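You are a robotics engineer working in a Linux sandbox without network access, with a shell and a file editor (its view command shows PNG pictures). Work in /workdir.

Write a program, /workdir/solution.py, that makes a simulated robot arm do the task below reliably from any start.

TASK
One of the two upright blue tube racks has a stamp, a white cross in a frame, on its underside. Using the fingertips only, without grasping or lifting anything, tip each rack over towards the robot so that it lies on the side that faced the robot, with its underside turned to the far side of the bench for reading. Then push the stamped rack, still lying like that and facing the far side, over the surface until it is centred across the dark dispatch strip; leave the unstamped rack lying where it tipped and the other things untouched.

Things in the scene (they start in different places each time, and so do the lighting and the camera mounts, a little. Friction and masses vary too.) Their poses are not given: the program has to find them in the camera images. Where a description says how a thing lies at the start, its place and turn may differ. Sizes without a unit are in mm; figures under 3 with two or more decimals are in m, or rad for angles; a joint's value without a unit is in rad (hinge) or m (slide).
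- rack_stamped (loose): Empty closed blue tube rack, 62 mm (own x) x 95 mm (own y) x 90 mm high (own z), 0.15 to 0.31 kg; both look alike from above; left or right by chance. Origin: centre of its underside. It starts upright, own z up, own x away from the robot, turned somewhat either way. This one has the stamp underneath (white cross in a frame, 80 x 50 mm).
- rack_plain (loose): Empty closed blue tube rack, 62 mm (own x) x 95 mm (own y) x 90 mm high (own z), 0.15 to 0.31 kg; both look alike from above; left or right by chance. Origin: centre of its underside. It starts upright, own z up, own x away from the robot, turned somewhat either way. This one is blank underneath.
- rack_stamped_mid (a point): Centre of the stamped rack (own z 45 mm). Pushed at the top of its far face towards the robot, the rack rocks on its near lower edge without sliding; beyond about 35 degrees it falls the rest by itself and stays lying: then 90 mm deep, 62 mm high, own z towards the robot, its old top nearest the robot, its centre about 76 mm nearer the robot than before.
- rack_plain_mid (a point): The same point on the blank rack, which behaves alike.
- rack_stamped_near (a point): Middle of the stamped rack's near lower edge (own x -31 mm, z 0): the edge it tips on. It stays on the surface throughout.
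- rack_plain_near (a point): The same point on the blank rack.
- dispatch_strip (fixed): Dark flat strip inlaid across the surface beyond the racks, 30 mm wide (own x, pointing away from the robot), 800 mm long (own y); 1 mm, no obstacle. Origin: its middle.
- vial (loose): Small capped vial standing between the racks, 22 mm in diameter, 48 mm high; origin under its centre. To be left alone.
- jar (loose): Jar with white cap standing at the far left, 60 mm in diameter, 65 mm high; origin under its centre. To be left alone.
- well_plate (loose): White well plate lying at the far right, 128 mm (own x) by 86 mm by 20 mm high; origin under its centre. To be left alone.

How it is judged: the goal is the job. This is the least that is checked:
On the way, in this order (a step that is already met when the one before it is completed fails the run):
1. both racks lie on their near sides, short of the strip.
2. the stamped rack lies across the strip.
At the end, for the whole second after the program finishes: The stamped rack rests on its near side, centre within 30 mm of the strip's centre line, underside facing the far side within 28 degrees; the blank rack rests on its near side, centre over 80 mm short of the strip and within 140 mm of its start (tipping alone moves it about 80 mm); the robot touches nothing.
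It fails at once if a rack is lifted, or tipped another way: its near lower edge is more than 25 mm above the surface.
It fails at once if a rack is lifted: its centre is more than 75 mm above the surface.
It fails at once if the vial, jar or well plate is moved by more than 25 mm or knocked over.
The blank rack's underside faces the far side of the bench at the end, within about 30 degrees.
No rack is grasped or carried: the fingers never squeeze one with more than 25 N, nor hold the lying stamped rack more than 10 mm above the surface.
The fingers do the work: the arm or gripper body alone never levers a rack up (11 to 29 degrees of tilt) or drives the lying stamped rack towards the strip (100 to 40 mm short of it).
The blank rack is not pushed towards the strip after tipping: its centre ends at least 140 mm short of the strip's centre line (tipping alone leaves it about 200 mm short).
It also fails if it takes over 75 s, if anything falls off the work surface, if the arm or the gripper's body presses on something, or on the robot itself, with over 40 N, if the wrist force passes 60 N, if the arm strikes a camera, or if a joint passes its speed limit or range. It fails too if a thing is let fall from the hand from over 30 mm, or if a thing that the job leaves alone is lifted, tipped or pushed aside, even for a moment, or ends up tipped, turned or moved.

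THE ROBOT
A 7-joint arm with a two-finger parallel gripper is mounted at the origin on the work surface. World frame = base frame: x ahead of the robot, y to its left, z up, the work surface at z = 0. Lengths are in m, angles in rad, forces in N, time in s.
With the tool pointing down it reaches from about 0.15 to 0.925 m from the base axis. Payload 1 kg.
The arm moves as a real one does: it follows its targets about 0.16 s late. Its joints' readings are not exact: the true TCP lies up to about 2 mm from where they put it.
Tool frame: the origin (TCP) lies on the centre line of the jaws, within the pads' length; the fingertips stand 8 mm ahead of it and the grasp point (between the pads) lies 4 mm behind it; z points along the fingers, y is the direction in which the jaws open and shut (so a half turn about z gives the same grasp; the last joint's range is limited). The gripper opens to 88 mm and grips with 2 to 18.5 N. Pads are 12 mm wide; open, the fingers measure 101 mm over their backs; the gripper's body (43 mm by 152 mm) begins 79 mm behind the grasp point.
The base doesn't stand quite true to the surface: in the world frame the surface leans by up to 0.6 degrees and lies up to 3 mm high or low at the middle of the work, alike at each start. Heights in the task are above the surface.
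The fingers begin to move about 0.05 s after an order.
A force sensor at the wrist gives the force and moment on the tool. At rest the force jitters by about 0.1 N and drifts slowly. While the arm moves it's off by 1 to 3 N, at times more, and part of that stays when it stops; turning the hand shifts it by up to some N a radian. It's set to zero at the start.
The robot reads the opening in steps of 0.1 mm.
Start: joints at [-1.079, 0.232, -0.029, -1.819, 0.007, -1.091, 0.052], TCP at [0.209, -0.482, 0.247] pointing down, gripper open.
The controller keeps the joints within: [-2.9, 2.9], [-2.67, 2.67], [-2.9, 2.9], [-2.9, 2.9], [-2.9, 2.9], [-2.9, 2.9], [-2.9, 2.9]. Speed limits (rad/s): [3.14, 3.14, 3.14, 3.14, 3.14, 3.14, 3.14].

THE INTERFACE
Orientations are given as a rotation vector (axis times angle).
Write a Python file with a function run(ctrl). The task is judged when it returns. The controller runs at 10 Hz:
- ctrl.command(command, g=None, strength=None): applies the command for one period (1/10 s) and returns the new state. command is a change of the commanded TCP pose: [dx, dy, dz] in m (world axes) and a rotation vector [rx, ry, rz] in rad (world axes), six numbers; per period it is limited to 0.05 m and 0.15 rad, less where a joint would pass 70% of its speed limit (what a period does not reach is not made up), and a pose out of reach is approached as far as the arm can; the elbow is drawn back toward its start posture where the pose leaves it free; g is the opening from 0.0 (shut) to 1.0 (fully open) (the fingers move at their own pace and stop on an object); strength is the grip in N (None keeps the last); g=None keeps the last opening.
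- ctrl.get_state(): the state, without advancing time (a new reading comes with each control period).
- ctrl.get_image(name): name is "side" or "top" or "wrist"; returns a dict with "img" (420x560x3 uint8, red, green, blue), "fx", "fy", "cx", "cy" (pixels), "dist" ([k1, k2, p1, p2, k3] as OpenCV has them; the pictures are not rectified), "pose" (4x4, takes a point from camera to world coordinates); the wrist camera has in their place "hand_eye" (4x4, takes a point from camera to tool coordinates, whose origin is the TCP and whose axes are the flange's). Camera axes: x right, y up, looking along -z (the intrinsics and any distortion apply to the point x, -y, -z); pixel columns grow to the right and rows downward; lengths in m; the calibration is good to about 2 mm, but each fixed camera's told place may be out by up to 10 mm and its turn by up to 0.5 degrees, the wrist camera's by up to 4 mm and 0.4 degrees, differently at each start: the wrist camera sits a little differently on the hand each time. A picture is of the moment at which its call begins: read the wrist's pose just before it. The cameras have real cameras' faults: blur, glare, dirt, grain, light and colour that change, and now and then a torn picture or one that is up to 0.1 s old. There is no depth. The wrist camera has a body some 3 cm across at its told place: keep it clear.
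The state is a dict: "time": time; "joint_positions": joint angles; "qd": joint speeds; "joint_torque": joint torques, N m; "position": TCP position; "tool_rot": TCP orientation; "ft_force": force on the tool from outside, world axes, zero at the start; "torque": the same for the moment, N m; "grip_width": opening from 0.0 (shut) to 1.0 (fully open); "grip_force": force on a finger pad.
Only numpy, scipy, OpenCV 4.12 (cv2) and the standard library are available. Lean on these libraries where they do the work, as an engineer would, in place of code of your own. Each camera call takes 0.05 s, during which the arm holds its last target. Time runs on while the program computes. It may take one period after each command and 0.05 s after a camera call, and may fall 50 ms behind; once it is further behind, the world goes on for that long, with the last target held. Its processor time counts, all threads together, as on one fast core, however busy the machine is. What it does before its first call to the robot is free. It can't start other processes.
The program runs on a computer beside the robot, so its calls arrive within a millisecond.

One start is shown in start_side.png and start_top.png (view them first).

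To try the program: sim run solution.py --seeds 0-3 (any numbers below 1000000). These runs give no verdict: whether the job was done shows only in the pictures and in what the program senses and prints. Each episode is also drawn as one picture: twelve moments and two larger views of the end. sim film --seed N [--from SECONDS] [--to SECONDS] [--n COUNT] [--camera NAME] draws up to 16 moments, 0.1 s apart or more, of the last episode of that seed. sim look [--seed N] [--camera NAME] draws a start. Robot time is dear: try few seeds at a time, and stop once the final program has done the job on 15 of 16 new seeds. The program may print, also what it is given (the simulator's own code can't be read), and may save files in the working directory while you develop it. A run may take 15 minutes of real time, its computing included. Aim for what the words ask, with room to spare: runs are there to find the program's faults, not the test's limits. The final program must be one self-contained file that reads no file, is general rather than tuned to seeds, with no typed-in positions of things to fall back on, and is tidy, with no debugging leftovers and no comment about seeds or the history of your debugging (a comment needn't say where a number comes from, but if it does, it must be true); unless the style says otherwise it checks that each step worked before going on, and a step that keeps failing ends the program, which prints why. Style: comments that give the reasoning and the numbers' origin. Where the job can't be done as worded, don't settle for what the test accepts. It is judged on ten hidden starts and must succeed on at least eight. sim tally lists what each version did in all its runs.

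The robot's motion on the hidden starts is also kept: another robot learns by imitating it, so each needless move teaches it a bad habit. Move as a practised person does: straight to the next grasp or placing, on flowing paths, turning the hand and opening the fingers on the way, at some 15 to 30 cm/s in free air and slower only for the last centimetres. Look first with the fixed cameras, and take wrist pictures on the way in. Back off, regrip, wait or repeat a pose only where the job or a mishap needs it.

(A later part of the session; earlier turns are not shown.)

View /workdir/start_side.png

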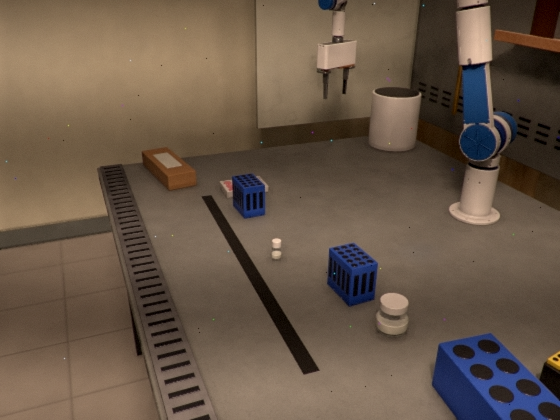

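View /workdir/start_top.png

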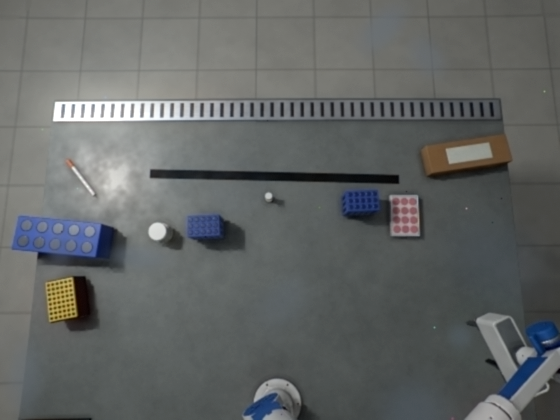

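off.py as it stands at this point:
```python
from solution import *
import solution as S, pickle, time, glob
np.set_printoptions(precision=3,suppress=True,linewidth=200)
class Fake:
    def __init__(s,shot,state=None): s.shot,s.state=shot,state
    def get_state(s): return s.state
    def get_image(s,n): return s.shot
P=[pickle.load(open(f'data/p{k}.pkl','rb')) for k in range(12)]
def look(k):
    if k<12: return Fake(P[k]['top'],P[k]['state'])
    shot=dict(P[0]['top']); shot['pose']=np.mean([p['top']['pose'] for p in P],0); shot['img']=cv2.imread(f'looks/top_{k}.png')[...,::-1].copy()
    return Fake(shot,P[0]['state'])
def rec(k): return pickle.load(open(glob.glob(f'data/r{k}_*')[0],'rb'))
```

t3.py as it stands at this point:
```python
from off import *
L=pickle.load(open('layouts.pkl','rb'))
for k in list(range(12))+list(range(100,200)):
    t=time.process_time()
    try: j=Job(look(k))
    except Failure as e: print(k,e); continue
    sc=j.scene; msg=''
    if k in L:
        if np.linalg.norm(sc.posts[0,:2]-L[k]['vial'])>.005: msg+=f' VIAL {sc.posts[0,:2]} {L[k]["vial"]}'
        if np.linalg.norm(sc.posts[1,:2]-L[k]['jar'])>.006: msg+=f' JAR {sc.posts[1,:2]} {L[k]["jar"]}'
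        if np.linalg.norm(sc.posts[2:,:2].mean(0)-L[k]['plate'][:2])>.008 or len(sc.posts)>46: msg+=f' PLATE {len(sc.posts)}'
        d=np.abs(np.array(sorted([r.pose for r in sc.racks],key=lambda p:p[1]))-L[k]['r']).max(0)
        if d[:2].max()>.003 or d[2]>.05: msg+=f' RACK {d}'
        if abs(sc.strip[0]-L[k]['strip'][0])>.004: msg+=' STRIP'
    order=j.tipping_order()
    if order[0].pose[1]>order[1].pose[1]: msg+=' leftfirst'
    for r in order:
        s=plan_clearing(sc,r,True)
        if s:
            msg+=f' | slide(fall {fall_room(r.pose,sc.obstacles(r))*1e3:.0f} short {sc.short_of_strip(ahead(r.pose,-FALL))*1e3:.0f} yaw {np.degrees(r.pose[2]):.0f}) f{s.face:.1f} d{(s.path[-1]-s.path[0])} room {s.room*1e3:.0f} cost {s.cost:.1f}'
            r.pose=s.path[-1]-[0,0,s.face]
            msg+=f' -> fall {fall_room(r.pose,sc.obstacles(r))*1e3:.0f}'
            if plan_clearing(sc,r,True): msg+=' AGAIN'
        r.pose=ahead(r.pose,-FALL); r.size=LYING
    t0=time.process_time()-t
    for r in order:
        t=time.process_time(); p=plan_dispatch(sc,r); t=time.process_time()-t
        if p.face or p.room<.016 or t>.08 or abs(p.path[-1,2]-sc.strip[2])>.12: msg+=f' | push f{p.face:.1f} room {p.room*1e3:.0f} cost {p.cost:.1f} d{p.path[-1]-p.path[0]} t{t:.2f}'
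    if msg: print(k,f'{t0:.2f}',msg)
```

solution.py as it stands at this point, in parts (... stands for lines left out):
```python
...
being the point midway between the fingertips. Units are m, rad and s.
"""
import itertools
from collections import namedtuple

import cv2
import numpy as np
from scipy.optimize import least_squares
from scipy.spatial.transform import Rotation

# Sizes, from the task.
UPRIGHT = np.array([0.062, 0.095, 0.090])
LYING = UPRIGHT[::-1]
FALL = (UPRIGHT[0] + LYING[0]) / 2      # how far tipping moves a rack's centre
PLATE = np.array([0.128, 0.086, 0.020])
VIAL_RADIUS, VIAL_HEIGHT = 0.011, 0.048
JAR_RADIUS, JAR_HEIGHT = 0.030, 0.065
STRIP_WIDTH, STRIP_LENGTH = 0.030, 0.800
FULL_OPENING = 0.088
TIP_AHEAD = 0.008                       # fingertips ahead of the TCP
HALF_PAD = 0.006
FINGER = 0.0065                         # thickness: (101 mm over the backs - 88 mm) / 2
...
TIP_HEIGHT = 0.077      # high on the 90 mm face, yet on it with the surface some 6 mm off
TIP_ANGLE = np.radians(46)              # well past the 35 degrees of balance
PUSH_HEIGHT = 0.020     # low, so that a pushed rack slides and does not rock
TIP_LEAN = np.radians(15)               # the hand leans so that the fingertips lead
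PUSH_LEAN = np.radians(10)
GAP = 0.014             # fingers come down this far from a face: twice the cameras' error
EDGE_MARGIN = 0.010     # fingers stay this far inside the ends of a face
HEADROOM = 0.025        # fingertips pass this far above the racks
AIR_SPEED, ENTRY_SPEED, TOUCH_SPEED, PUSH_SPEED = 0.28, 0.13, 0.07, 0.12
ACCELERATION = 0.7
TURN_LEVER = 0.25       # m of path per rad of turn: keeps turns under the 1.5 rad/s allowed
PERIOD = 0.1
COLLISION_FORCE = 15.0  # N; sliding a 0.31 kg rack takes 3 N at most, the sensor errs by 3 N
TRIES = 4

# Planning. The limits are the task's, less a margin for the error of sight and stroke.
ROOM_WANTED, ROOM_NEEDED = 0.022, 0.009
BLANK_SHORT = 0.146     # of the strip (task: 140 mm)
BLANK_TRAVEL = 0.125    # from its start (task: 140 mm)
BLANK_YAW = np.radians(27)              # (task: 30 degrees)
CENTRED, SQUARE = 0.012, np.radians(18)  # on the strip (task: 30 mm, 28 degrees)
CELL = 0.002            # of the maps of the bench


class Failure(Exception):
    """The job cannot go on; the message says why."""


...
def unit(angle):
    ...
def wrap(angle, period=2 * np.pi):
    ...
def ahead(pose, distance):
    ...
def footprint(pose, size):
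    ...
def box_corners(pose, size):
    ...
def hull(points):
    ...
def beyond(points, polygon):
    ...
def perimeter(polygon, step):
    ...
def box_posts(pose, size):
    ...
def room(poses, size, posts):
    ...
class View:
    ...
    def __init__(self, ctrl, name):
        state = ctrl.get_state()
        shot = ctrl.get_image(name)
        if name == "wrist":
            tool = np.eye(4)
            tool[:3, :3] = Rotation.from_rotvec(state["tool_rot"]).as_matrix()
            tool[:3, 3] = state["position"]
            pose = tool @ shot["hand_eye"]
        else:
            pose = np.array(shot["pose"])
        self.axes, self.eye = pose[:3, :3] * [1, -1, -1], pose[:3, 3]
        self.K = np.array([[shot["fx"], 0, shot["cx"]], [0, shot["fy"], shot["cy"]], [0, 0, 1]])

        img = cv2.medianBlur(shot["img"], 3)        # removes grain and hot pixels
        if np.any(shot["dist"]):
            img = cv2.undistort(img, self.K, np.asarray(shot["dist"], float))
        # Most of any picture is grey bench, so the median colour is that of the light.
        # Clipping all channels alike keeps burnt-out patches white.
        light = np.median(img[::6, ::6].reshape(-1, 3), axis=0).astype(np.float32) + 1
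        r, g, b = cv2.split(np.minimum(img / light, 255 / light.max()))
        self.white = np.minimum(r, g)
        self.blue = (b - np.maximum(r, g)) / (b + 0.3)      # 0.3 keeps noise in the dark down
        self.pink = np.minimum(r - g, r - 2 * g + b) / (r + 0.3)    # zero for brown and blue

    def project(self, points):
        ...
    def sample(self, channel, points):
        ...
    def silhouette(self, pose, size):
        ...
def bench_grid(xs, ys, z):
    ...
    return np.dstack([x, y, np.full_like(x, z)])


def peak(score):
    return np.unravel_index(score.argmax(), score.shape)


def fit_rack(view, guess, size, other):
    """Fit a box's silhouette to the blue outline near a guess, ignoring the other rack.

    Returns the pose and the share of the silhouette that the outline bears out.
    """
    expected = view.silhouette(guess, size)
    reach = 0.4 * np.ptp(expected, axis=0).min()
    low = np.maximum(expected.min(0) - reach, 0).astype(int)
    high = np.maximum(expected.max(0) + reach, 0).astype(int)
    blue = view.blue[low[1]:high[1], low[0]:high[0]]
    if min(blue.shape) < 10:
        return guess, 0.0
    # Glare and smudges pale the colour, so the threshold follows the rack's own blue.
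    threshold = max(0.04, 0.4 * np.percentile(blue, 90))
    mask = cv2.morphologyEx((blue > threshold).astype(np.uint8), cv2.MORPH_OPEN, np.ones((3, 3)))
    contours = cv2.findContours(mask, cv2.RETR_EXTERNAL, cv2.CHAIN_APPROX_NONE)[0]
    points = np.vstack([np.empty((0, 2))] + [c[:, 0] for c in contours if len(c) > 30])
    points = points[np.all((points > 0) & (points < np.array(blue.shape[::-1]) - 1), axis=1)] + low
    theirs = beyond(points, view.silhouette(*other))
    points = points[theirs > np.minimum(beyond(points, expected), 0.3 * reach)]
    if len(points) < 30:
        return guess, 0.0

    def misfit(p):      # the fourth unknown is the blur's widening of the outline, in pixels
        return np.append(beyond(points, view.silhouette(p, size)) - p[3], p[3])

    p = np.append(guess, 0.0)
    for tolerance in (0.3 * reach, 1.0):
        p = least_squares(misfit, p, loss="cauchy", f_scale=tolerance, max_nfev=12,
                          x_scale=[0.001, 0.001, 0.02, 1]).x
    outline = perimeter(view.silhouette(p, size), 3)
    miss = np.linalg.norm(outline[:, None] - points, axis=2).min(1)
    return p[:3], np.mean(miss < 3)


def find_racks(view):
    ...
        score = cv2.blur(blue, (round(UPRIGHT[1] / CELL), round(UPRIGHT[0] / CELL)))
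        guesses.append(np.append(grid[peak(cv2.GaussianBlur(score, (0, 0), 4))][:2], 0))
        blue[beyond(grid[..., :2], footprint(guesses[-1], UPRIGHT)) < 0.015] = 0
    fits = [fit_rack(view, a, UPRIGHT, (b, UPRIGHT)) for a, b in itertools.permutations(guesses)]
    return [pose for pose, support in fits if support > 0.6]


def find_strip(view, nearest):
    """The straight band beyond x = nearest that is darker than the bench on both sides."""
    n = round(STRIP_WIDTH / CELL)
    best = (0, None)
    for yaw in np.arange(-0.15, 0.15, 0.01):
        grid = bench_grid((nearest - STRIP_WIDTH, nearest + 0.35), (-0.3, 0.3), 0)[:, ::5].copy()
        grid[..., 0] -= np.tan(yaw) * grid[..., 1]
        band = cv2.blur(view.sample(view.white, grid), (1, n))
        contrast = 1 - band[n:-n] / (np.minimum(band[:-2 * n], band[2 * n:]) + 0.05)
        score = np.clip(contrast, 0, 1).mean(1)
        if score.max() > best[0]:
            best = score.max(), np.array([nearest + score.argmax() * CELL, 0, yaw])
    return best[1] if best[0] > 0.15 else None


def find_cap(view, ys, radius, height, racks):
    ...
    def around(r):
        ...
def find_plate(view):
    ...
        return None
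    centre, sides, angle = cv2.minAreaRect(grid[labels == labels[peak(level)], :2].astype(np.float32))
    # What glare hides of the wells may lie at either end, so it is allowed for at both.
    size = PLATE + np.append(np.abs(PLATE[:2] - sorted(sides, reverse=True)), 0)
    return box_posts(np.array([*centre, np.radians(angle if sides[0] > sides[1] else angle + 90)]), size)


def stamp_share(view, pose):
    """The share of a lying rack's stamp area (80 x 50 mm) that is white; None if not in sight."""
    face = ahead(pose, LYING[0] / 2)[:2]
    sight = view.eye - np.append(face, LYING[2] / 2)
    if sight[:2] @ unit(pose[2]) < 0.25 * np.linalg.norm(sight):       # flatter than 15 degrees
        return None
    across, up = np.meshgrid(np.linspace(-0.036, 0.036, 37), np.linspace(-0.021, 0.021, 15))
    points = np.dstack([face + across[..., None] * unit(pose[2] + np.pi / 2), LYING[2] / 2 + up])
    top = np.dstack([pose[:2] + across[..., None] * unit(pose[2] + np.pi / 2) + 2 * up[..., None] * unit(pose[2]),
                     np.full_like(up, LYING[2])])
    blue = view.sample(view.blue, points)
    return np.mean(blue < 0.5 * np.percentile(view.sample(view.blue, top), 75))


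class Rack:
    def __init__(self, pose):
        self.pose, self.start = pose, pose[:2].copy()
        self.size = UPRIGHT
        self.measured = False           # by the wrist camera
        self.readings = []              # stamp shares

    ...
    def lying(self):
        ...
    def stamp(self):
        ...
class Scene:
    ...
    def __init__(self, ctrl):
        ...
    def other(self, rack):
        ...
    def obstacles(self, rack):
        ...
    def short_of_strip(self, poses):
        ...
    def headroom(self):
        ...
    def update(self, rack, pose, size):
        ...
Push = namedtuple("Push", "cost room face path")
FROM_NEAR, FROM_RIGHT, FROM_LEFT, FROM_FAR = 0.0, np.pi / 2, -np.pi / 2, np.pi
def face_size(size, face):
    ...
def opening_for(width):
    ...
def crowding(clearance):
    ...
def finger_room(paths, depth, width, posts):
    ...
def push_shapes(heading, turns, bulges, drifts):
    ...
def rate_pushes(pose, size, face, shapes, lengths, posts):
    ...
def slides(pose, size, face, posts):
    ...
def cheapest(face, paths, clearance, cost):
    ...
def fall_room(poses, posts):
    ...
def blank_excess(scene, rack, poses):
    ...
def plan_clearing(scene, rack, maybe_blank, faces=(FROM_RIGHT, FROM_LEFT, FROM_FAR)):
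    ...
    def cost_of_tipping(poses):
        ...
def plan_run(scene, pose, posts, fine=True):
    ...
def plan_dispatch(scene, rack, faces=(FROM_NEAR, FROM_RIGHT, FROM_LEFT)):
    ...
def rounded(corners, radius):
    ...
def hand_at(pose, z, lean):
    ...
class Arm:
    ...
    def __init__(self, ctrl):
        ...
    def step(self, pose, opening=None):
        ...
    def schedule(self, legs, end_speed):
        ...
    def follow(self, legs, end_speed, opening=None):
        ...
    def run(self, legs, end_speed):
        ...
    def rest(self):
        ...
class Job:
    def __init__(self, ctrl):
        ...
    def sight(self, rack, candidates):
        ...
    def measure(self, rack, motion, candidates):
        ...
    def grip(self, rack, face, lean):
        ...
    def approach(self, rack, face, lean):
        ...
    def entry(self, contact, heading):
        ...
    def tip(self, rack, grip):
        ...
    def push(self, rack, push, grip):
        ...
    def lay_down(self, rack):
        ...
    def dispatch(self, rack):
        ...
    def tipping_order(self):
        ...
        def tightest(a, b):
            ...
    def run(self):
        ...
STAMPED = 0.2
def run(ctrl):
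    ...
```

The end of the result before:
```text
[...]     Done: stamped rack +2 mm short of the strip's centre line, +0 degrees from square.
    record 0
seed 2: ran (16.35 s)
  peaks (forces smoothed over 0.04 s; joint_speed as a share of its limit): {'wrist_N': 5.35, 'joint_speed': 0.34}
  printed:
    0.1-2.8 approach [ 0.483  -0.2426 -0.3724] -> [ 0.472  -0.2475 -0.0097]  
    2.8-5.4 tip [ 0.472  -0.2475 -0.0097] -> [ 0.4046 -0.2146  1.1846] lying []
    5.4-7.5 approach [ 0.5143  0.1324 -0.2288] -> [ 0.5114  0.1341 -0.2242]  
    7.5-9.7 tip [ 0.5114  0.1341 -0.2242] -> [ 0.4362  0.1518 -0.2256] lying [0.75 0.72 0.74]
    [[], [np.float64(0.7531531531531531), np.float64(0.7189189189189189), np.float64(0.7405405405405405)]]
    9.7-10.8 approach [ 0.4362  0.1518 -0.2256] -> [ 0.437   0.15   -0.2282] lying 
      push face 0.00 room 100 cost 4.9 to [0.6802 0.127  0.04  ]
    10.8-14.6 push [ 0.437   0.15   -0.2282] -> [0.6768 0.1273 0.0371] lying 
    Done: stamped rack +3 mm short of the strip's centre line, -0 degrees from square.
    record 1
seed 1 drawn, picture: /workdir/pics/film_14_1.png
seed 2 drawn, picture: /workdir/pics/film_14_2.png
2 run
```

```bash
cd /workdir; cat > show.py <<'E'
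from off import *
import sys
def draw(e,refit=False):
    v=View(Fake(e['shot'],e['state']),e['name']); im=e['shot']['img'][...,::-1].copy()
    for g,size,o,p,q in e['fits']:
        if refit: p,q=fit_rack(v,g,size,o)
        cv2.polylines(im,[(v.silhouette(g,size)*16).astype(np.int32)],True,(0,255,255),1,cv2.LINE_AA,4)
        cv2.polylines(im,[(v.silhouette(p,size)*16).astype(np.int32)],True,(0,0,255),1,cv2.LINE_AA,4)
        cv2.putText(im,f"t{e['state']['time']:.1f} q{q:.2f} {p.round(3)}",(5,405),0,.5,(0,0,255),1)
    return im
if __name__=='__main__':
    r=rec(int(sys.argv[1])); es=[e for e in r['log'] if e['name']=='wrist']
    if len(sys.argv)>2: es=[es[int(i)] for i in sys.argv[2:]]
    ims=[draw(e) for e in es][:21]
    while len(ims)%3: ims.append(ims[0]*0)
    cv2.imwrite('w.png',np.vstack([np.hstack(ims[i:i+3]) for i in range(0,len(ims),3)]))
E
python3 show.py 1 0 1 2 3 5 8 9 11 12 14 17 19
```

View /workdir/w.png

View /workdir/pics/film_14_2.png

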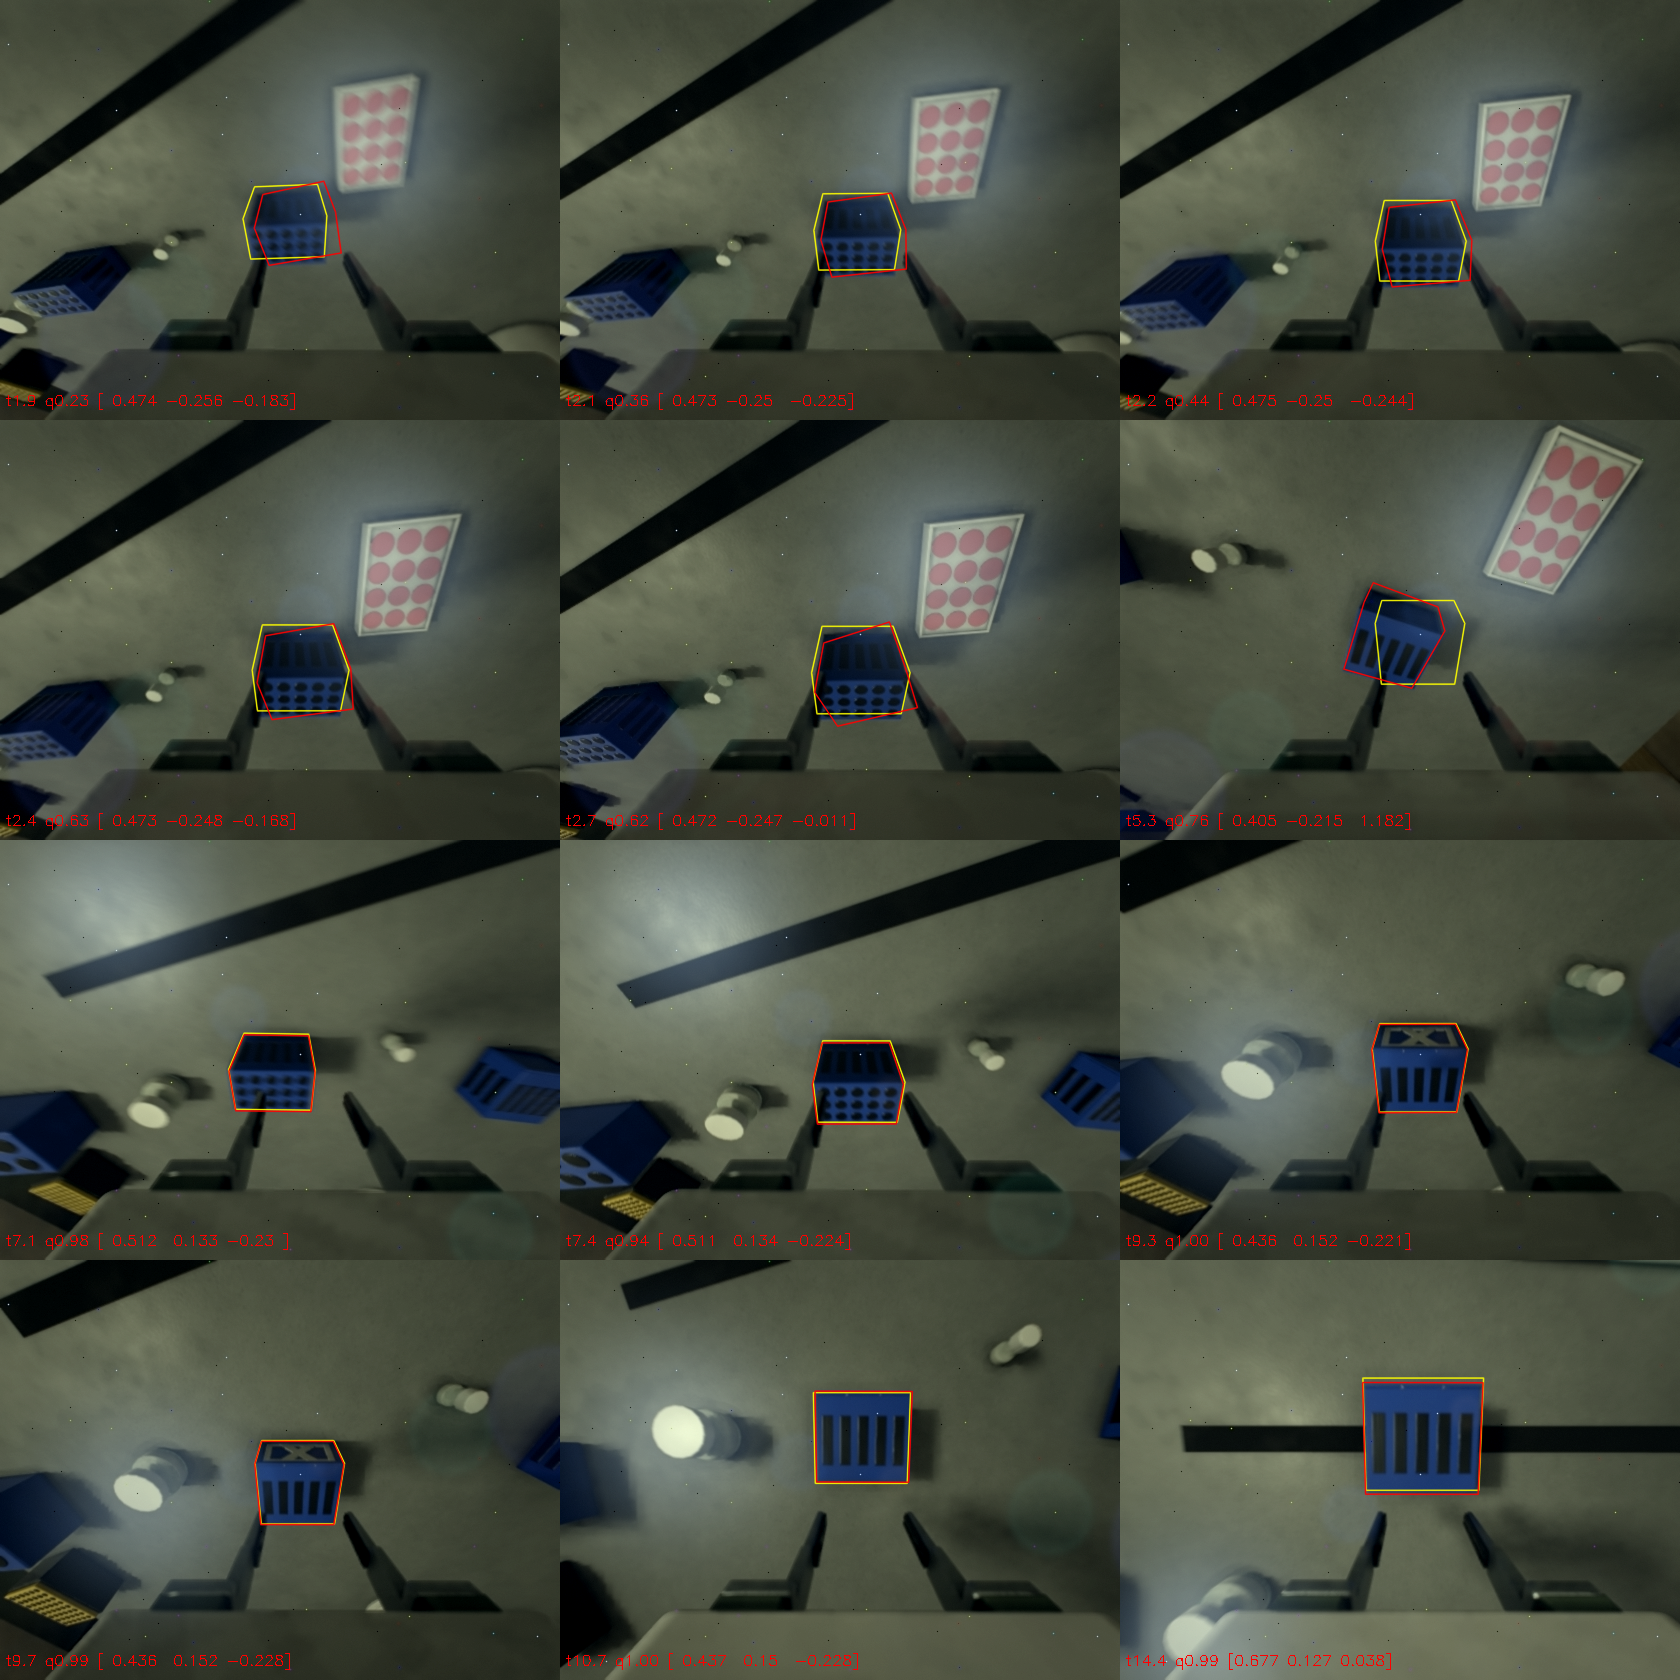

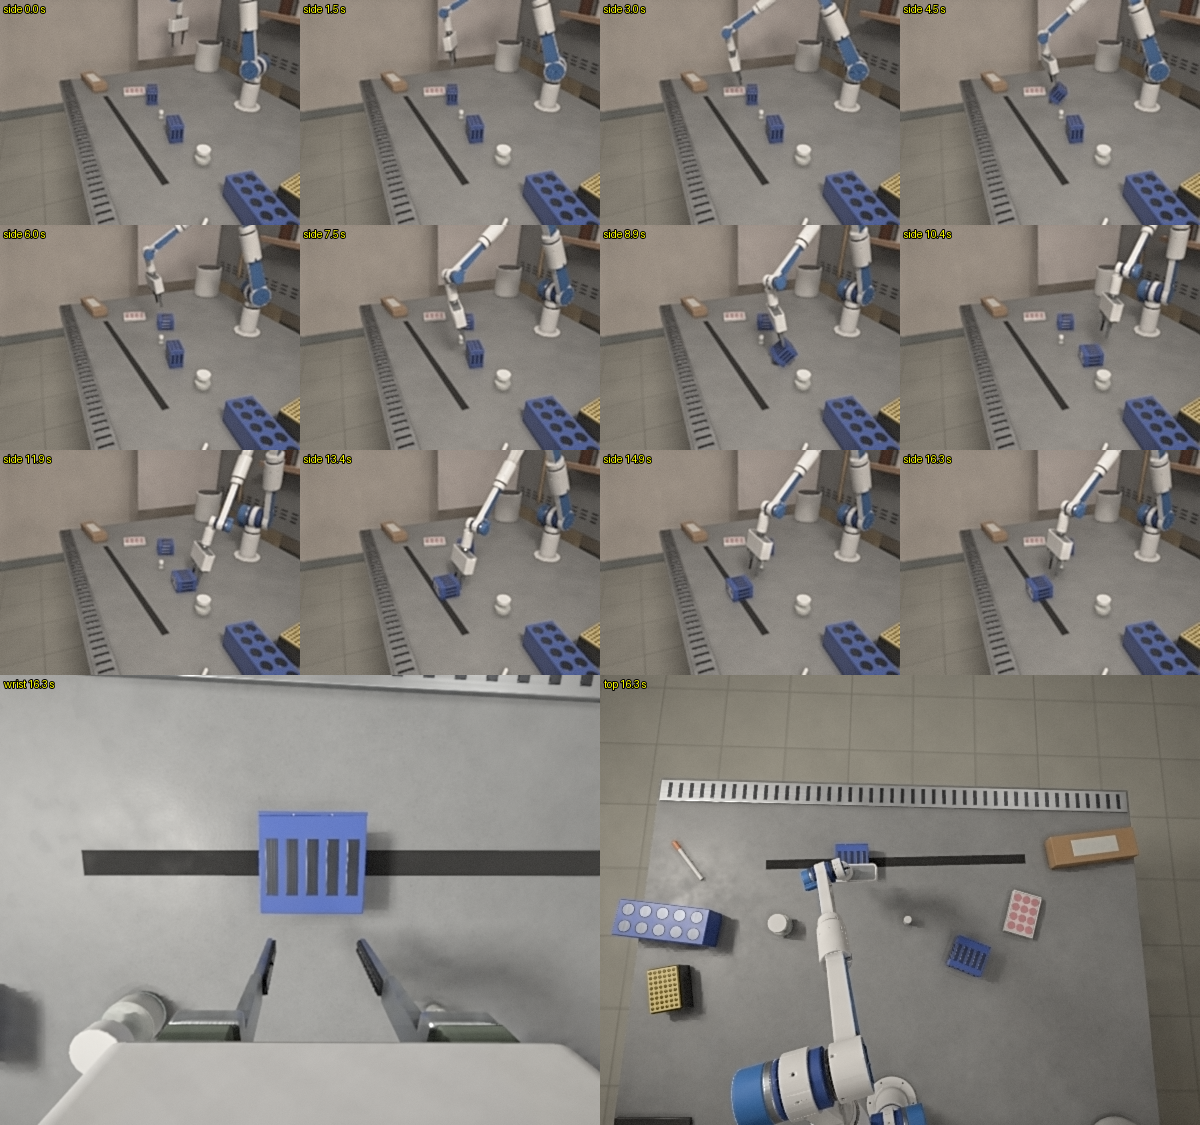

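```bash
cd /workdir; python3 - <<'E'
s=open('solution.py').read()
a=s.index('def fit_rack'); b=s.index('def find_strip')
s=s[:a]+'''def outline_contrast(view, poses, size, blur):
    """For each of some similar poses, the rise in `view.rack` into the box along its silhouette."""
    corners = box_corners(np.zeros(3), size)
    middle = poses.mean(0)
    pixels = view.project(box_corners(middle, size))
    order = cv2.convexHull(pixels.astype(np.float32), returnPoints=False)[:, 0]
    points, normals = [], []
    for i, j in zip(order, np.roll(order, -1)):
        edge = pixels[j] - pixels[i]
        count = round(48 * np.linalg.norm(edge) / cv2.arcLength(pixels[order].astype(np.float32), True))
        points += [corners[i] + (corners[j] - corners[i]) * (k + 0.5) / count for k in range(count)]
        normals += [edge[::-1] * [-1, 1] / np.linalg.norm(edge)] * count
    x, y, z = np.transpose(points)
    c, s = np.cos(poses[:, 2:]), np.sin(poses[:, 2:])
    world = np.dstack([poses[:, :1] + c * x - s * y, poses[:, 1:2] + s * x + c * y, z + 0 * c])
    sigma = max(0.7, blur * view.K[0, 0] / np.linalg.norm(view.eye - [*middle[:2], size[2]]))
    smooth = cv2.GaussianBlur(view.rack, (0, 0), sigma)
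    slope = cv2.merge([cv2.Sobel(smooth, -1, *axis, scale=sigma / 3) for axis in ((1, 0), (0, 1))])
    return (view.sample(slope, world) * np.float32(normals)).sum(-1)


def fit_rack(view, guess, size, reach, swing):
    """The pose, within reach and swing of a guess, whose silhouette best follows a rack's edges.

    The square root lets many faint edges outvote a few strong ones, so glare, shadows and the
    fingers do not lead the fit astray. Also returns the share of the silhouette that shows an edge.
    """
    pose = guess
    for step, turn in ((0.003, 0.06), (0.0015, 0.025), (0.0007, 0.01)):
        shifts, turns = (d * np.arange(-np.ceil(n / d), np.ceil(n / d) + 1) for n, d in ((reach, step), (swing, turn)))
        poses = pose + np.stack(np.meshgrid(shifts, shifts, turns), axis=-1).reshape(-1, 3)
        contrast = outline_contrast(view, poses, size, 0.6 * step)
        best = np.sqrt(np.maximum(contrast, 0) + 0.01).mean(1).argmax()
        pose, reach, swing = poses[best], 1.2 * step, 1.2 * turn
    edges = contrast[best]
    return pose, np.mean(edges > max(0.02, 0.2 * np.percentile(edges, 80)))


def find_racks(view):
    """The two bluest rack-sized patches of the bench in front of the robot, fitted as boxes."""
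    grid = bench_grid((0.32, 0.78), (-0.40, 0.40), 0.07)
    blue = view.sample(view.blue, grid)
    blue = np.clip(cv2.morphologyEx(blue, cv2.MORPH_TOPHAT, np.ones((61, 71))), 0, 0.25)   # less broad glare
    poses = []
    for _ in range(2):
        score = cv2.blur(blue, (round(UPRIGHT[1] / CELL), round(UPRIGHT[0] / CELL)))
        guess = np.append(grid[peak(cv2.GaussianBlur(score, (0, 0), 4))][:2], 0)
        pose, support = fit_rack(view, guess, UPRIGHT, 0.015, 0.55)
        blue[beyond(view.project(grid), view.silhouette(pose, UPRIGHT)) < 3] = 0
        if support > SUPPORT:
            poses.append(pose)
    return poses


'''+s[b:]
s=s.replace('''        self.white = np.minimum(r, g)
''','''        self.white = np.minimum(r, g)
        self.rack = 0.55 * b - r        # higher on a rack, even in shade, than on anything grey
''')
s=s.replace('CELL = 0.002 ','SUPPORT = 0.7\nCELL = 0.002 ')
s=s.replace('from scipy.optimize import least_squares\n','')
open('solution.py','w').write(s)
E
cat > t4.py <<'E'
from off import *
import sys
faces=[]
for k in map(int,sys.argv[1:]):
  for e in rec(k)['log']:
    if e['name']!='wrist': continue
    t=time.process_time();v=View(Fake(e['shot'],e['state']),'wrist')
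    for g,size,o,p0,q0 in e['fits'][:1]:
        p,q=fit_rack(v,g,size,0.024,0.18); t=time.process_time()-t
        L=size[2]<.07
        alt=fit_rack(v,ahead(p,FALL if L else -FALL),UPRIGHT if L else LYING,.024,.18)[1]
        print(k,f"{e['state']['time']:.2f}",'L' if L else 'U',p,f'{q:.2f} alt {alt:.2f} t{t:.3f}',p0)
        if L and stamp_share(v,p) is not None:
            face = ahead(p, LYING[0] / 2)[:2]
            a,u=np.meshgrid(np.linspace(-.055,.055,220),np.linspace(.04,-.04,160))
            faces.append(v.sample(e['shot']['img'],np.dstack([face+a[...,None]*unit(p[2]+np.pi/2),.031+u]))[...,::-1])
while len(faces)%6: faces.append(faces[0]*0)
cv2.imwrite('w.png',cv2.convertScaleAbs(np.vstack([np.hstack(faces[i:i+6]) for i in range(0,len(faces),6)]),alpha=2))
E
export OMP_NUM_THREADS=1 OPENBLAS_NUM_THREADS=1; python3 t4.py 0 1; python3 t3.py | grep -v "^[0-9]* [0-9.]*  | slide" 
```

View /workdir/w.png

```text
0 2.65 U [ 0.556 -0.139  0.25 ] 0.77 alt 0.54 t0.019 [ 0.554 -0.14   0.262]
0 2.80 U [ 0.556 -0.139  0.25 ] 0.69 alt 0.48 t0.014 [ 0.556 -0.139  0.256]
0 2.95 U [ 0.556 -0.139  0.265] 0.72 alt 0.48 t0.012 [ 0.555 -0.139  0.239]
0 4.90 L [ 0.481 -0.158  0.247] 0.71 alt 0.42 t0.012 [ 0.478 -0.159  0.252]
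0 5.05 L [ 0.48  -0.158  0.252] 0.75 alt 0.40 t0.015 [ 0.473 -0.161  0.172]
0 5.20 L [ 0.481 -0.158  0.247] 0.75 alt 0.43 t0.014 [ 0.473 -0.161  0.183]
0 6.95 U [0.479 0.239 0.203] 0.69 alt 0.52 t0.014 [0.479 0.239 0.17 ]
0 7.10 U [0.479 0.241 0.193] 0.70 alt 0.46 t0.014 [0.479 0.24  0.196]
0 7.25 U [0.479 0.241 0.183] 0.64 alt 0.48 t0.013 [0.479 0.24  0.189]
0 9.20 L [0.403 0.226 0.208] 0.65 alt 0.49 t0.012 [0.4   0.224 0.213]
0 9.35 L [0.403 0.226 0.208] 0.69 alt 0.49 t0.013 [0.401 0.225 0.195]
0 9.50 L [0.403 0.226 0.208] 0.69 alt 0.52 t0.014 [0.401 0.225 0.193]
0 11.25 L [ 0.479 -0.159  0.252] 1.00 alt 0.37 t0.016 [ 0.48  -0.159  0.251]
0 11.40 L [ 0.479 -0.159  0.252] 1.00 alt 0.36 t0.015 [ 0.48  -0.159  0.254]
0 11.55 L [ 0.479 -0.159  0.252] 1.00 alt 0.38 t0.015 [ 0.48  -0.159  0.258]
0 14.80 L [ 0.68  -0.136 -0.04 ] 1.00 alt 0.27 t0.016 [ 0.681 -0.137 -0.036]
0 14.95 L [ 0.68  -0.136 -0.03 ] 1.00 alt 0.24 t0.014 [ 0.681 -0.137 -0.034]
0 15.10 L [ 0.68  -0.136 -0.04 ] 1.00 alt 0.28 t0.013 [ 0.68  -0.137 -0.035]
1 1.95 U [ 0.472 -0.24  -0.372] 0.96 alt 0.48 t0.017 [ 0.474 -0.256 -0.183]
1 2.10 U [ 0.472 -0.24  -0.362] 0.96 alt 0.56 t0.016 [ 0.473 -0.25  -0.225]
1 2.25 U [ 0.472 -0.24  -0.372] 0.98 alt 0.40 t0.013 [ 0.475 -0.25  -0.244]
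1 2.40 U [ 0.472 -0.239 -0.372] 0.92 alt 0.44 t0.015 [ 0.473 -0.248 -0.168]
1 2.55 U [ 0.473 -0.24  -0.372] 0.92 alt 0.48 t0.013 [ 0.472 -0.248 -0.008]
1 2.70 U [ 0.473 -0.24  -0.372] 0.92 alt 0.42 t0.015 [ 0.472 -0.247 -0.011]
1 5.05 L [ 0.397 -0.216 -0.175] 0.69 alt 0.25 t0.015 [ 0.405 -0.215  1.19 ]
1 5.20 L [ 0.395 -0.216 -0.175] 0.62 alt 0.25 t0.015 [ 0.405 -0.215  1.187]
1 5.35 L [ 0.4   -0.216 -0.235] 0.82 alt 0.27 t0.015 [ 0.405 -0.215  1.182]
1 7.10 U [ 0.512  0.133 -0.229] 0.98 alt 0.65 t0.013 [ 0.512  0.133 -0.23 ]
1 7.25 U [ 0.512  0.134 -0.229] 0.96 alt 0.58 t0.012 [ 0.511  0.134 -0.224]
1 7.40 U [ 0.512  0.135 -0.229] 0.94 alt 0.56 t0.015 [ 0.511  0.134 -0.224]
1 9.35 L [ 0.437  0.151 -0.224] 0.98 alt 0.39 t0.014 [ 0.436  0.152 -0.221]
1 9.50 L [ 0.437  0.151 -0.224] 0.94 alt 0.29 t0.013 [ 0.436  0.152 -0.223]
1 9.65 L [ 0.437  0.151 -0.224] 0.96 alt 0.31 t0.012 [ 0.436  0.152 -0.228]
1 10.40 L [ 0.437  0.15  -0.226] 1.00 alt 0.35 t0.014 [ 0.437  0.151 -0.23 ]
1 10.55 L [ 0.437  0.15  -0.226] 1.00 alt 0.31 t0.015 [ 0.437  0.15  -0.228]
1 10.70 L [ 0.437  0.15  -0.226] 1.00 alt 0.29 t0.015 [ 0.437  0.15  -0.228]
1 14.25 L [0.677 0.127 0.03 ] 0.98 alt 0.27 t0.014 [0.677 0.127 0.035]
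1 14.40 L [0.677 0.127 0.03 ] 0.98 alt 0.23 t0.016 [0.677 0.127 0.038]
1 14.55 L [0.677 0.127 0.04 ] 1.00 alt 0.25 t0.016 [0.677 0.127 0.036]
2 the top camera does not show both racks
10 0.10  | push f1.6 room 89 cost 6.1 d[0.002 0.04  0.   ] t0.05
11 0.10  | push f-1.6 room 29 cost 8.2 d[ 0.  -0.1  0. ] t0.06
100 0.10  RACK [0.007 0.003 0.061]
101 0.10  RACK [0.003 0.005 0.013]
102 0.10  RACK [0.002 0.003 0.03 ]
103 0.09  RACK [0.003 0.003 0.09 ]
106 0.10  | push f0.0 room 13 cost 6.1 d[ 0.188  0.016 -0.05 ] t0.01
108 0.10  RACK [0.002 0.003 0.019]
109 0.10  RACK [0.004 0.003 0.02 ]
112 0.11  VIAL [0.528 0.192] [0.574 0.012] | slide(fall -12 short 232 yaw -15) f-1.6 d[-0.01  -0.039  0.   ] room -3 cost 18.7 -> fall 28
113 0.10  RACK [0.01  0.002 0.071] | push f0.0 room 10 cost 6.9 d[0.153 0.003 0.04 ] t0.01
118 0.10  RACK [0.002 0.003 0.039]
119 0.10  JAR [0.448 0.322] [0.45  0.332]
120 0.10  RACK [0.004 0.005 0.011]
123 0.10  RACK [0.002 0.003 0.027] | slide(fall 100 short 250 yaw -27) f3.1 d[-0.018  0.008  0.105] room 60 cost 0.7 -> fall 100
124 0.10  RACK [0.002 0.004 0.03 ]
125 0.10  RACK [0.01  0.004 0.05 ] | slide(fall -25 short 151 yaw -8) f1.6 d[-0.004  0.06   0.   ] room 45 cost 2.2 -> fall 27
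126 0.10  RACK [0.003 0.002 0.024]
128 0.10  RACK [0.004 0.003 0.021]
131 0.10  RACK [0.004 0.003 0.003]
134 0.11  RACK [0.003 0.001 0.07 ] | slide(fall -55 short 182 yaw -7) f1.6 d[ 0.012  0.069 -0.105] room 32 cost 1.6 -> fall 21
135 0.10  RACK [0.004 0.003 0.02 ]
140 the top camera does not show both racks
141 0.11  RACK [0.003 0.001 0.036]
142 the top camera does not show both racks
143 0.11  RACK [0.003 0.005 0.056] | slide(fall -24 short 220 yaw -5) f1.6 d[ 0.008  0.059 -0.105] room 64 cost 1.3 -> fall 25
144 0.11  RACK [0.004 0.003 0.051]
145 0.11  RACK [0.005 0.002 0.079]
147 0.11  JAR [0.518 0.31 ] [0.522 0.316] RACK [0.003 0.005 0.041] | slide(fall -19 short 166 yaw 7) f-1.6 d[ 0.005 -0.04   0.   ] room 49 cost 0.8 -> fall 21
148 0.10  RACK [0.004 0.005 0.013]
149 0.10  RACK [0.002 0.002 0.088]
150 0.10  RACK [0.005 0.002 0.036]
151 0.11  RACK [0.004 0.003 0.014] | slide(fall 8 short 183 yaw 11) f1.6 d[-0.004  0.02   0.   ] room 60 cost 0.4 -> fall 28
152 0.10  VIAL [0.52  0.014] [0.706 0.108]
153 0.10  RACK [0.004 0.004 0.007]
156 0.12  RACK [0.004 0.002 0.032] | slide(fall 9 short 239 yaw 3) f1.6 d[-0.001  0.02   0.   ] room 34 cost 0.4 -> fall 29
157 0.10  RACK [0.008 0.003 0.046] | push f0.0 room 13 cost 5.5 d[ 0.152  0.008 -0.045] t0.01
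159 0.11  JAR [0.528 0.332] [0.532 0.338]
160 0.11  JAR [0.482 0.354] [0.482 0.362] RACK [0.003 0.001 0.041]
162 0.11  RACK [0.003 0.002 0.04 ]
164 0.10  RACK [0.003 0.002 0.013]
165 0.11  RACK [0.003 0.002 0.022]
167 0.11  RACK [0.001 0.005 0.032]
169 0.12  RACK [0.002 0.003 0.012] | slide(fall 40 short 132 yaw 11) f3.1 d[-0.029 -0.006  0.   ] room 40 cost 0.6 -> fall 46
171 0.12  RACK [0.003 0.003 0.023]
172 0.12  RACK [0.004 0.004 0.013]
174 0.13  RACK [0.003 0.003 0.048] | slide(fall 3 short 197 yaw 26) f-1.6 d[ 0.017 -0.025 -0.105] room 31 cost 1.1 -> fall 23
176 0.12  RACK [0.007 0.003 0.075]
182 0.12  RACK [0.001 0.004 0.045]
185 0.11  RACK [0.004 0.004 0.027]
188 0.12  RACK [0.003 0.003 0.051]
190 0.13  RACK [0.003 0.002 0.065] | slide(fall 75 short 134 yaw 3) f3.1 d[-0.02  -0.001  0.   ] room 100 cost 0.4 -> fall 73
191 0.12  RACK [0.003 0.003 0.035]
192 0.12  RACK [0.004 0.003 0.014]
194 0.13  RACK [0.005 0.004 0.023] | slide(fall -40 short 226 yaw -7) f1.6 d[0.008 0.059 0.   ] room 34 cost 1.3 -> fall 20
196 0.13  leftfirst | slide(fall 7 short 287 yaw -15) f1.6 d[0.01  0.039 0.   ] room 48 cost 0.8 -> fall 23
198 0.12  RACK [0.01  0.004 0.054] | push f1.6 room 57 cost 6.5 d[0.002 0.05  0.   ] t0.07
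```

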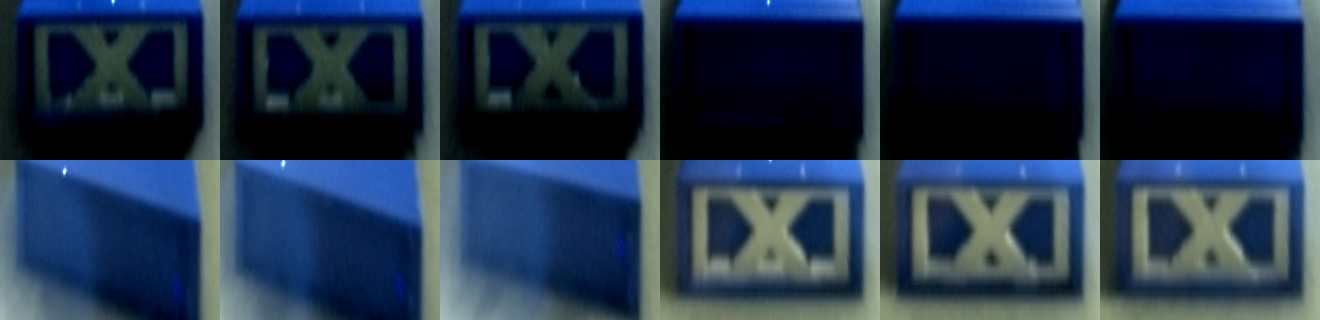

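```bash
cd /workdir; python3 - <<'E'
s=open('solution.py').read()
a=s.index('def outline_contrast'); b=s.index('def find_racks')
s=s[:a]+'''def edge_points(view, pose, size):
    """Points (in its own axes) on a box's top edges and on the rest of its silhouette,
    with the inward normals of those edges in the picture."""
    corners, pixels = box_corners(np.zeros(3), size), view.project(box_corners(pose, size))
    silhouette = cv2.convexHull(pixels.astype(np.float32), returnPoints=False)[:, 0]
    edges = [(i, j) for i, j in zip(silhouette, np.roll(silhouette, -1)) if min(i, j) < 4]
    edges += [(5, 4), (6, 5), (7, 6), (4, 7)]
    spacing = np.linalg.norm(pixels[5] - pixels[4]) / 12
    points, normals = [], []
    for i, j in edges:
        run = pixels[j] - pixels[i]
        count = round(np.linalg.norm(run) / spacing)
        points += [corners[i] + (corners[j] - corners[i]) * (k + 0.5) / count for k in range(count)]
        normals += [run[::-1] * [-1, 1] / np.linalg.norm(run)] * count
    return np.array(points), np.float32(normals)


def fit_rack(view, guess, size, reach, swing):
    """The pose, within reach and swing of a guess, whose edges best follow a rack's in the picture.

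    The square root lets many faint edges outvote a few strong ones, so glare, shadows and the
    fingers do not lead the fit astray. Also returns the share of the top's rim that shows an edge.
    """
    pose = guess
    pixels_per_m = view.K[0, 0] / np.linalg.norm(view.eye - [*guess[:2], size[2]])
    for step, turn in ((0.003, 0.06), (0.0015, 0.025), (0.0007, 0.01)):
        sigma = max(0.7, 0.6 * step * pixels_per_m)
        smooth = cv2.GaussianBlur(view.rack, (0, 0), sigma)
        slope = cv2.merge([cv2.Sobel(smooth, -1, *axis, scale=sigma / 3) for axis in ((1, 0), (0, 1))])
        shifts = step * np.arange(-np.ceil(reach / step), np.ceil(reach / step) + 1)
        turns = turn * np.arange(-np.ceil(swing / turn), np.ceil(swing / turn) + 1)
        poses = pose + np.stack(np.meshgrid(shifts, shifts, turns), axis=-1).reshape(-1, 3)
        points, normals = edge_points(view, pose, size)
        (x, y, z), c, s = points.T, np.cos(poses[:, 2:]), np.sin(poses[:, 2:])
        world = np.dstack([poses[:, :1] + c * x - s * y, poses[:, 1:2] + s * x + c * y, z + 0 * c])
        rise = (view.sample(slope, world) * normals).sum(-1)
        best = np.sqrt(np.maximum(rise, 0) + 0.01).mean(1).argmax()
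        pose, reach, swing = poses[best], 1.2 * step, 1.2 * turn
    rim = rise[best, z == size[2]]
    return pose, np.mean(rim > max(0.02, 0.2 * np.percentile(rim, 80)))


'''+s[b:]
a=s.index('def stamp_share'); b=s.index('class Rack')
s=s[:a]+'''def stamp_match(view, pose):
    """How well a lying rack's underside correlates with a cross between two bars (1 at best).

    None if the underside is seen too flatly to tell.
    """
    face = ahead(pose, LYING[0] / 2)[:2]
    sight = view.eye - np.append(face, LYING[2] / 2)
    if sight[:2] @ unit(pose[2]) < np.sin(np.radians(15)) * np.linalg.norm(sight):
        return None
    across, up = np.meshgrid(np.arange(-46, 47) / 1000, np.arange(-28, 29) / 1000)
    points = np.dstack([face + across[..., None] * unit(pose[2] + np.pi / 2), LYING[2] / 2 + up])
    # The frame is 80 mm wide; the widths of its bars and of the cross are read off a picture.
    stamp = (np.abs(np.abs(across) - 0.037) < 0.003) | (np.abs(np.abs(across) - 0.9 * np.abs(up)) < 0.006)
    template = cv2.GaussianBlur(np.float32(stamp), (0, 0), 2)[12:-12, 4:-4]
    return cv2.matchTemplate(view.sample(view.white, points), template, cv2.TM_CCOEFF_NORMED).max()


'''+s[b:]
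s=s.replace('stamp_share','stamp_match')
s=s.replace('''        self.rack = 0.55 * b - r        # higher on a rack, even in shade, than on anything grey
''','')
s=s.replace('''        self.pink =''','''        self.rack = KL * (0.55 * b - r) + KB * self.blue
        self.pink =''')
s=s.replace('SUPPORT = 0.7','KL,KB=1,0\nSUPPORT = 0.6')
open('solution.py','w').write(s)
E
sed -i 's/stamp_share/stamp_match/; s/t{t:.3f}.,p0)/t{t:.3f}",L and stamp_match(v,p))/; s/f.{q:.2f} alt/f"{q:.2f} alt/' t4.py
cat > t5.py <<'E'
from off import *
L=pickle.load(open('layouts.pkl','rb'))
for kl,kb in ((1,0),(.5,1),(.25,1),(0,1)):
    S.KL,S.KB=kl,kb; D=[];bad=[]
    for k in L:
        r=find_racks(View(look(k),'top'))
        if len(r)<2: bad.append(k); continue
        D.append(np.array(sorted(r,key=lambda p:p[1]))-L[k]['r'])
    D=np.vstack(D)*[1e3,1e3,57]; print(kl,kb,bad,D.mean(0),D.std(0),np.abs(D).max(0))
E
export OMP_NUM_THREADS=1 OPENBLAS_NUM_THREADS=1; python3 t5.py; sed -i 's/KL,KB=1,0/KL,KB=.5,1/' solution.py; python3 t4.py 0 1
```

```text
1 0 [140] [-3.335 -0.132 -0.14 ] [2.349 3.133 2.011] [15.923  9.154  8.753]
0.5 1 [140, 189] [-3.111 -0.059 -0.115] [2.184 2.867 1.633] [15.223  7.554  5.966]
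0.25 1 [140, 189] [-2.885 -0.075 -0.15 ] [2.105 2.752 1.544] [14.423  6.854  5.437]
0 1 [140, 189] [-2.729 -0.033 -0.174] [1.927 2.611 1.645] [10.441  6.154  9.997]
0 2.65 U [ 0.557 -0.138  0.255] 0.67 alt 0.54 t0.033 False
0 2.80 U [ 0.557 -0.138  0.255] 0.56 alt 0.58 t0.029 False
0 2.95 U [ 0.559 -0.138  0.265] 0.89 alt 0.57 t0.031 False
0 4.90 L [ 0.481 -0.159  0.257] 0.98 alt 0.35 t0.023 0.78975075
0 5.05 L [ 0.481 -0.158  0.247] 0.98 alt 0.40 t0.022 0.7807929
0 5.20 L [ 0.482 -0.158  0.247] 0.98 alt 0.67 t0.023 0.7752356
0 6.95 U [0.478 0.239 0.168] 0.53 alt 0.58 t0.026 False
0 7.10 U [0.48  0.24  0.238] 0.68 alt 0.48 t0.027 False
0 7.25 U [0.481 0.241 0.188] 0.86 alt 0.49 t0.031 False
0 9.20 L [0.404 0.226 0.203] 0.91 alt 0.46 t0.023 0.0
0 9.35 L [0.404 0.226 0.193] 0.98 alt 0.56 t0.025 0.0
0 9.50 L [0.404 0.226 0.183] 0.98 alt 0.78 t0.022 0.0
0 11.25 L [ 0.48  -0.159  0.262] 1.00 alt 0.37 t0.016 None
0 11.40 L [ 0.48  -0.159  0.252] 1.00 alt 0.36 t0.015 None
0 11.55 L [ 0.48  -0.159  0.252] 1.00 alt 0.34 t0.015 None
0 14.80 L [ 0.68  -0.136 -0.04 ] 1.00 alt 0.27 t0.014 None
0 14.95 L [ 0.68  -0.136 -0.03 ] 1.00 alt 0.31 t0.015 None
0 15.10 L [ 0.68  -0.136 -0.04 ] 1.00 alt 0.31 t0.014 None
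1 1.95 U [ 0.473 -0.24  -0.372] 0.65 alt 0.64 t0.029 False
1 2.10 U [ 0.473 -0.24  -0.372] 0.61 alt 0.57 t0.029 False
1 2.25 U [ 0.472 -0.24  -0.372] 0.62 alt 0.57 t0.028 False
1 2.40 U [ 0.472 -0.24  -0.362] 0.58 alt 0.58 t0.033 False
1 2.55 U [ 0.473 -0.24  -0.372] 0.54 alt 0.58 t0.030 False
1 2.70 U [ 0.473 -0.24  -0.372] 0.55 alt 0.58 t0.027 False
1 5.05 L [ 0.398 -0.217 -0.175] 0.46 alt 0.44 t0.022 -0.0048213354
1 5.20 L [ 0.397 -0.216 -0.175] 0.45 alt 0.42 t0.022 -3.4724715e-05
1 5.35 L [ 0.4   -0.216 -0.235] 0.53 alt 0.39 t0.021 0.013716762
1 7.10 U [ 0.512  0.133 -0.239] 0.62 alt 0.68 t0.024 False
1 7.25 U [ 0.512  0.134 -0.224] 0.57 alt 0.65 t0.027 False
1 7.40 U [ 0.512  0.135 -0.234] 0.59 alt 0.57 t0.026 False
1 9.35 L [ 0.438  0.151 -0.234] 0.95 alt 0.38 t0.020 0.8494203
1 9.50 L [ 0.438  0.151 -0.234] 0.93 alt 0.47 t0.021 0.86884505
1 9.65 L [ 0.438  0.151 -0.234] 0.95 alt 0.43 t0.021 0.8562592
1 10.40 L [ 0.437  0.15  -0.226] 1.00 alt 0.31 t0.015 None
1 10.55 L [ 0.437  0.15  -0.226] 1.00 alt 0.31 t0.014 None
1 10.70 L [ 0.437  0.15  -0.226] 1.00 alt 0.29 t0.015 None
1 14.25 L [0.677 0.127 0.03 ] 1.00 alt 0.14 t0.015 None
1 14.40 L [0.677 0.127 0.03 ] 1.00 alt 0.25 t0.014 None
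1 14.55 L [0.677 0.127 0.04 ] 1.00 alt 0.17 t0.015 None
```

```bash
cd /workdir; python3 - <<'E'
s=open('solution.py').read()
s=s.replace('''    for step, turn in ((0.003''','''    # Closing over 16 mm fills the tube holes and the slots, whose edges would compete.
    solid = cv2.morphologyEx(view.rack, cv2.MORPH_CLOSE, np.ones((2 * round(0.008 * pixels_per_m) + 1,) * 2))
    for step, turn in ((0.003''')
s=s.replace('GaussianBlur(view.rack, (0, 0), sigma)','GaussianBlur(solid, (0, 0), sigma)')
open('solution.py','w').write(s)
E
export OMP_NUM_THREADS=1 OPENBLAS_NUM_THREADS=1; python3 t5.py;  python3 t4.py 0 1
```

```text
1 0 [140, 171] [-3.425  0.017 -0.107] [2.441 3.094 2.017] [15.223  9.054  7.391]
0.5 1 [140, 189] [-2.976 -0.051 -0.16 ] [2.018 2.817 1.616] [11.941  6.854  7.717]
0.25 1 [140, 189] [-2.808 -0.06  -0.172] [2.026 2.706 1.635] [11.941  6.854  8.857]
0 1 [140, 189] [-2.514 -0.059 -0.128] [2.059 2.567 1.67 ] [11.941  6.154 10.282]
0 2.65 U [ 0.556 -0.139  0.25 ] 0.65 alt 0.14 t0.028 False
0 2.80 U [ 0.557 -0.139  0.275] 0.66 alt 0.27 t0.024 False
0 2.95 U [ 0.558 -0.139  0.275] 0.78 alt 0.28 t0.025 False
0 4.90 L [ 0.48  -0.159  0.247] 0.98 alt 0.38 t0.020 0.805844
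0 5.05 L [ 0.48  -0.158  0.247] 0.98 alt 0.43 t0.018 0.79668355
0 5.20 L [ 0.48  -0.158  0.237] 0.96 alt 0.35 t0.020 0.8222472
0 6.95 U [0.482 0.239 0.163] 0.87 alt 0.34 t0.023 False
0 7.10 U [0.481 0.242 0.178] 0.88 alt 0.31 t0.024 False
0 7.25 U [0.481 0.241 0.188] 0.89 alt 0.38 t0.025 False
0 9.20 L [0.404 0.226 0.193] 0.93 alt 0.43 t0.020 0.0
0 9.35 L [0.404 0.226 0.183] 0.98 alt 0.44 t0.020 0.0
0 9.50 L [0.404 0.226 0.183] 0.96 alt 0.47 t0.021 0.0
0 11.25 L [ 0.48  -0.159  0.252] 1.00 alt 0.39 t0.014 None
0 11.40 L [ 0.479 -0.159  0.252] 1.00 alt 0.34 t0.014 None
0 11.55 L [ 0.48  -0.159  0.252] 1.00 alt 0.25 t0.014 None
0 14.80 L [ 0.68  -0.136 -0.04 ] 0.98 alt 0.10 t0.014 None
0 14.95 L [ 0.681 -0.136 -0.04 ] 1.00 alt 0.15 t0.014 None
0 15.10 L [ 0.68  -0.136 -0.04 ] 1.00 alt 0.10 t0.014 None
1 1.95 U [ 0.473 -0.24  -0.362] 0.63 alt 0.29 t0.030 False
1 2.10 U [ 0.472 -0.239 -0.382] 0.61 alt 0.34 t0.028 False
1 2.25 U [ 0.472 -0.239 -0.372] 0.63 alt 0.29 t0.032 False
1 2.40 U [ 0.472 -0.239 -0.362] 0.56 alt 0.52 t0.030 False
1 2.55 U [ 0.473 -0.24  -0.372] 0.53 alt 0.66 t0.033 False
1 2.70 U [ 0.473 -0.239 -0.372] 0.55 alt 0.60 t0.031 False
1 5.05 L [ 0.4   -0.216 -0.235] 0.52 alt 0.44 t0.023 -0.0028712198
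1 5.20 L [ 0.399 -0.216 -0.235] 0.51 alt 0.42 t0.023 0.0013420989
1 5.35 L [ 0.4   -0.216 -0.235] 0.53 alt 0.42 t0.025 0.014034821
1 7.10 U [ 0.512  0.133 -0.239] 0.66 alt 0.32 t0.028 False
1 7.25 U [ 0.512  0.135 -0.224] 0.57 alt 0.31 t0.029 False
1 7.40 U [ 0.512  0.135 -0.239] 0.60 alt 0.31 t0.028 False
1 9.35 L [ 0.438  0.151 -0.234] 0.93 alt 0.40 t0.021 0.85257846
1 9.50 L [ 0.437  0.151 -0.234] 0.89 alt 0.44 t0.023 0.8830272
1 9.65 L [ 0.437  0.151 -0.234] 0.91 alt 0.43 t0.021 0.86852676
1 10.40 L [ 0.437  0.15  -0.226] 1.00 alt 0.20 t0.015 None
1 10.55 L [ 0.437  0.15  -0.226] 1.00 alt 0.17 t0.015 None
1 10.70 L [ 0.437  0.15  -0.226] 1.00 alt 0.12 t0.015 None
1 14.25 L [0.677 0.127 0.03 ] 1.00 alt 0.08 t0.015 None
1 14.40 L [0.677 0.127 0.03 ] 1.00 alt 0.12 t0.016 None
1 14.55 L [0.677 0.127 0.04 ] 1.00 alt 0.10 t0.016 None
```

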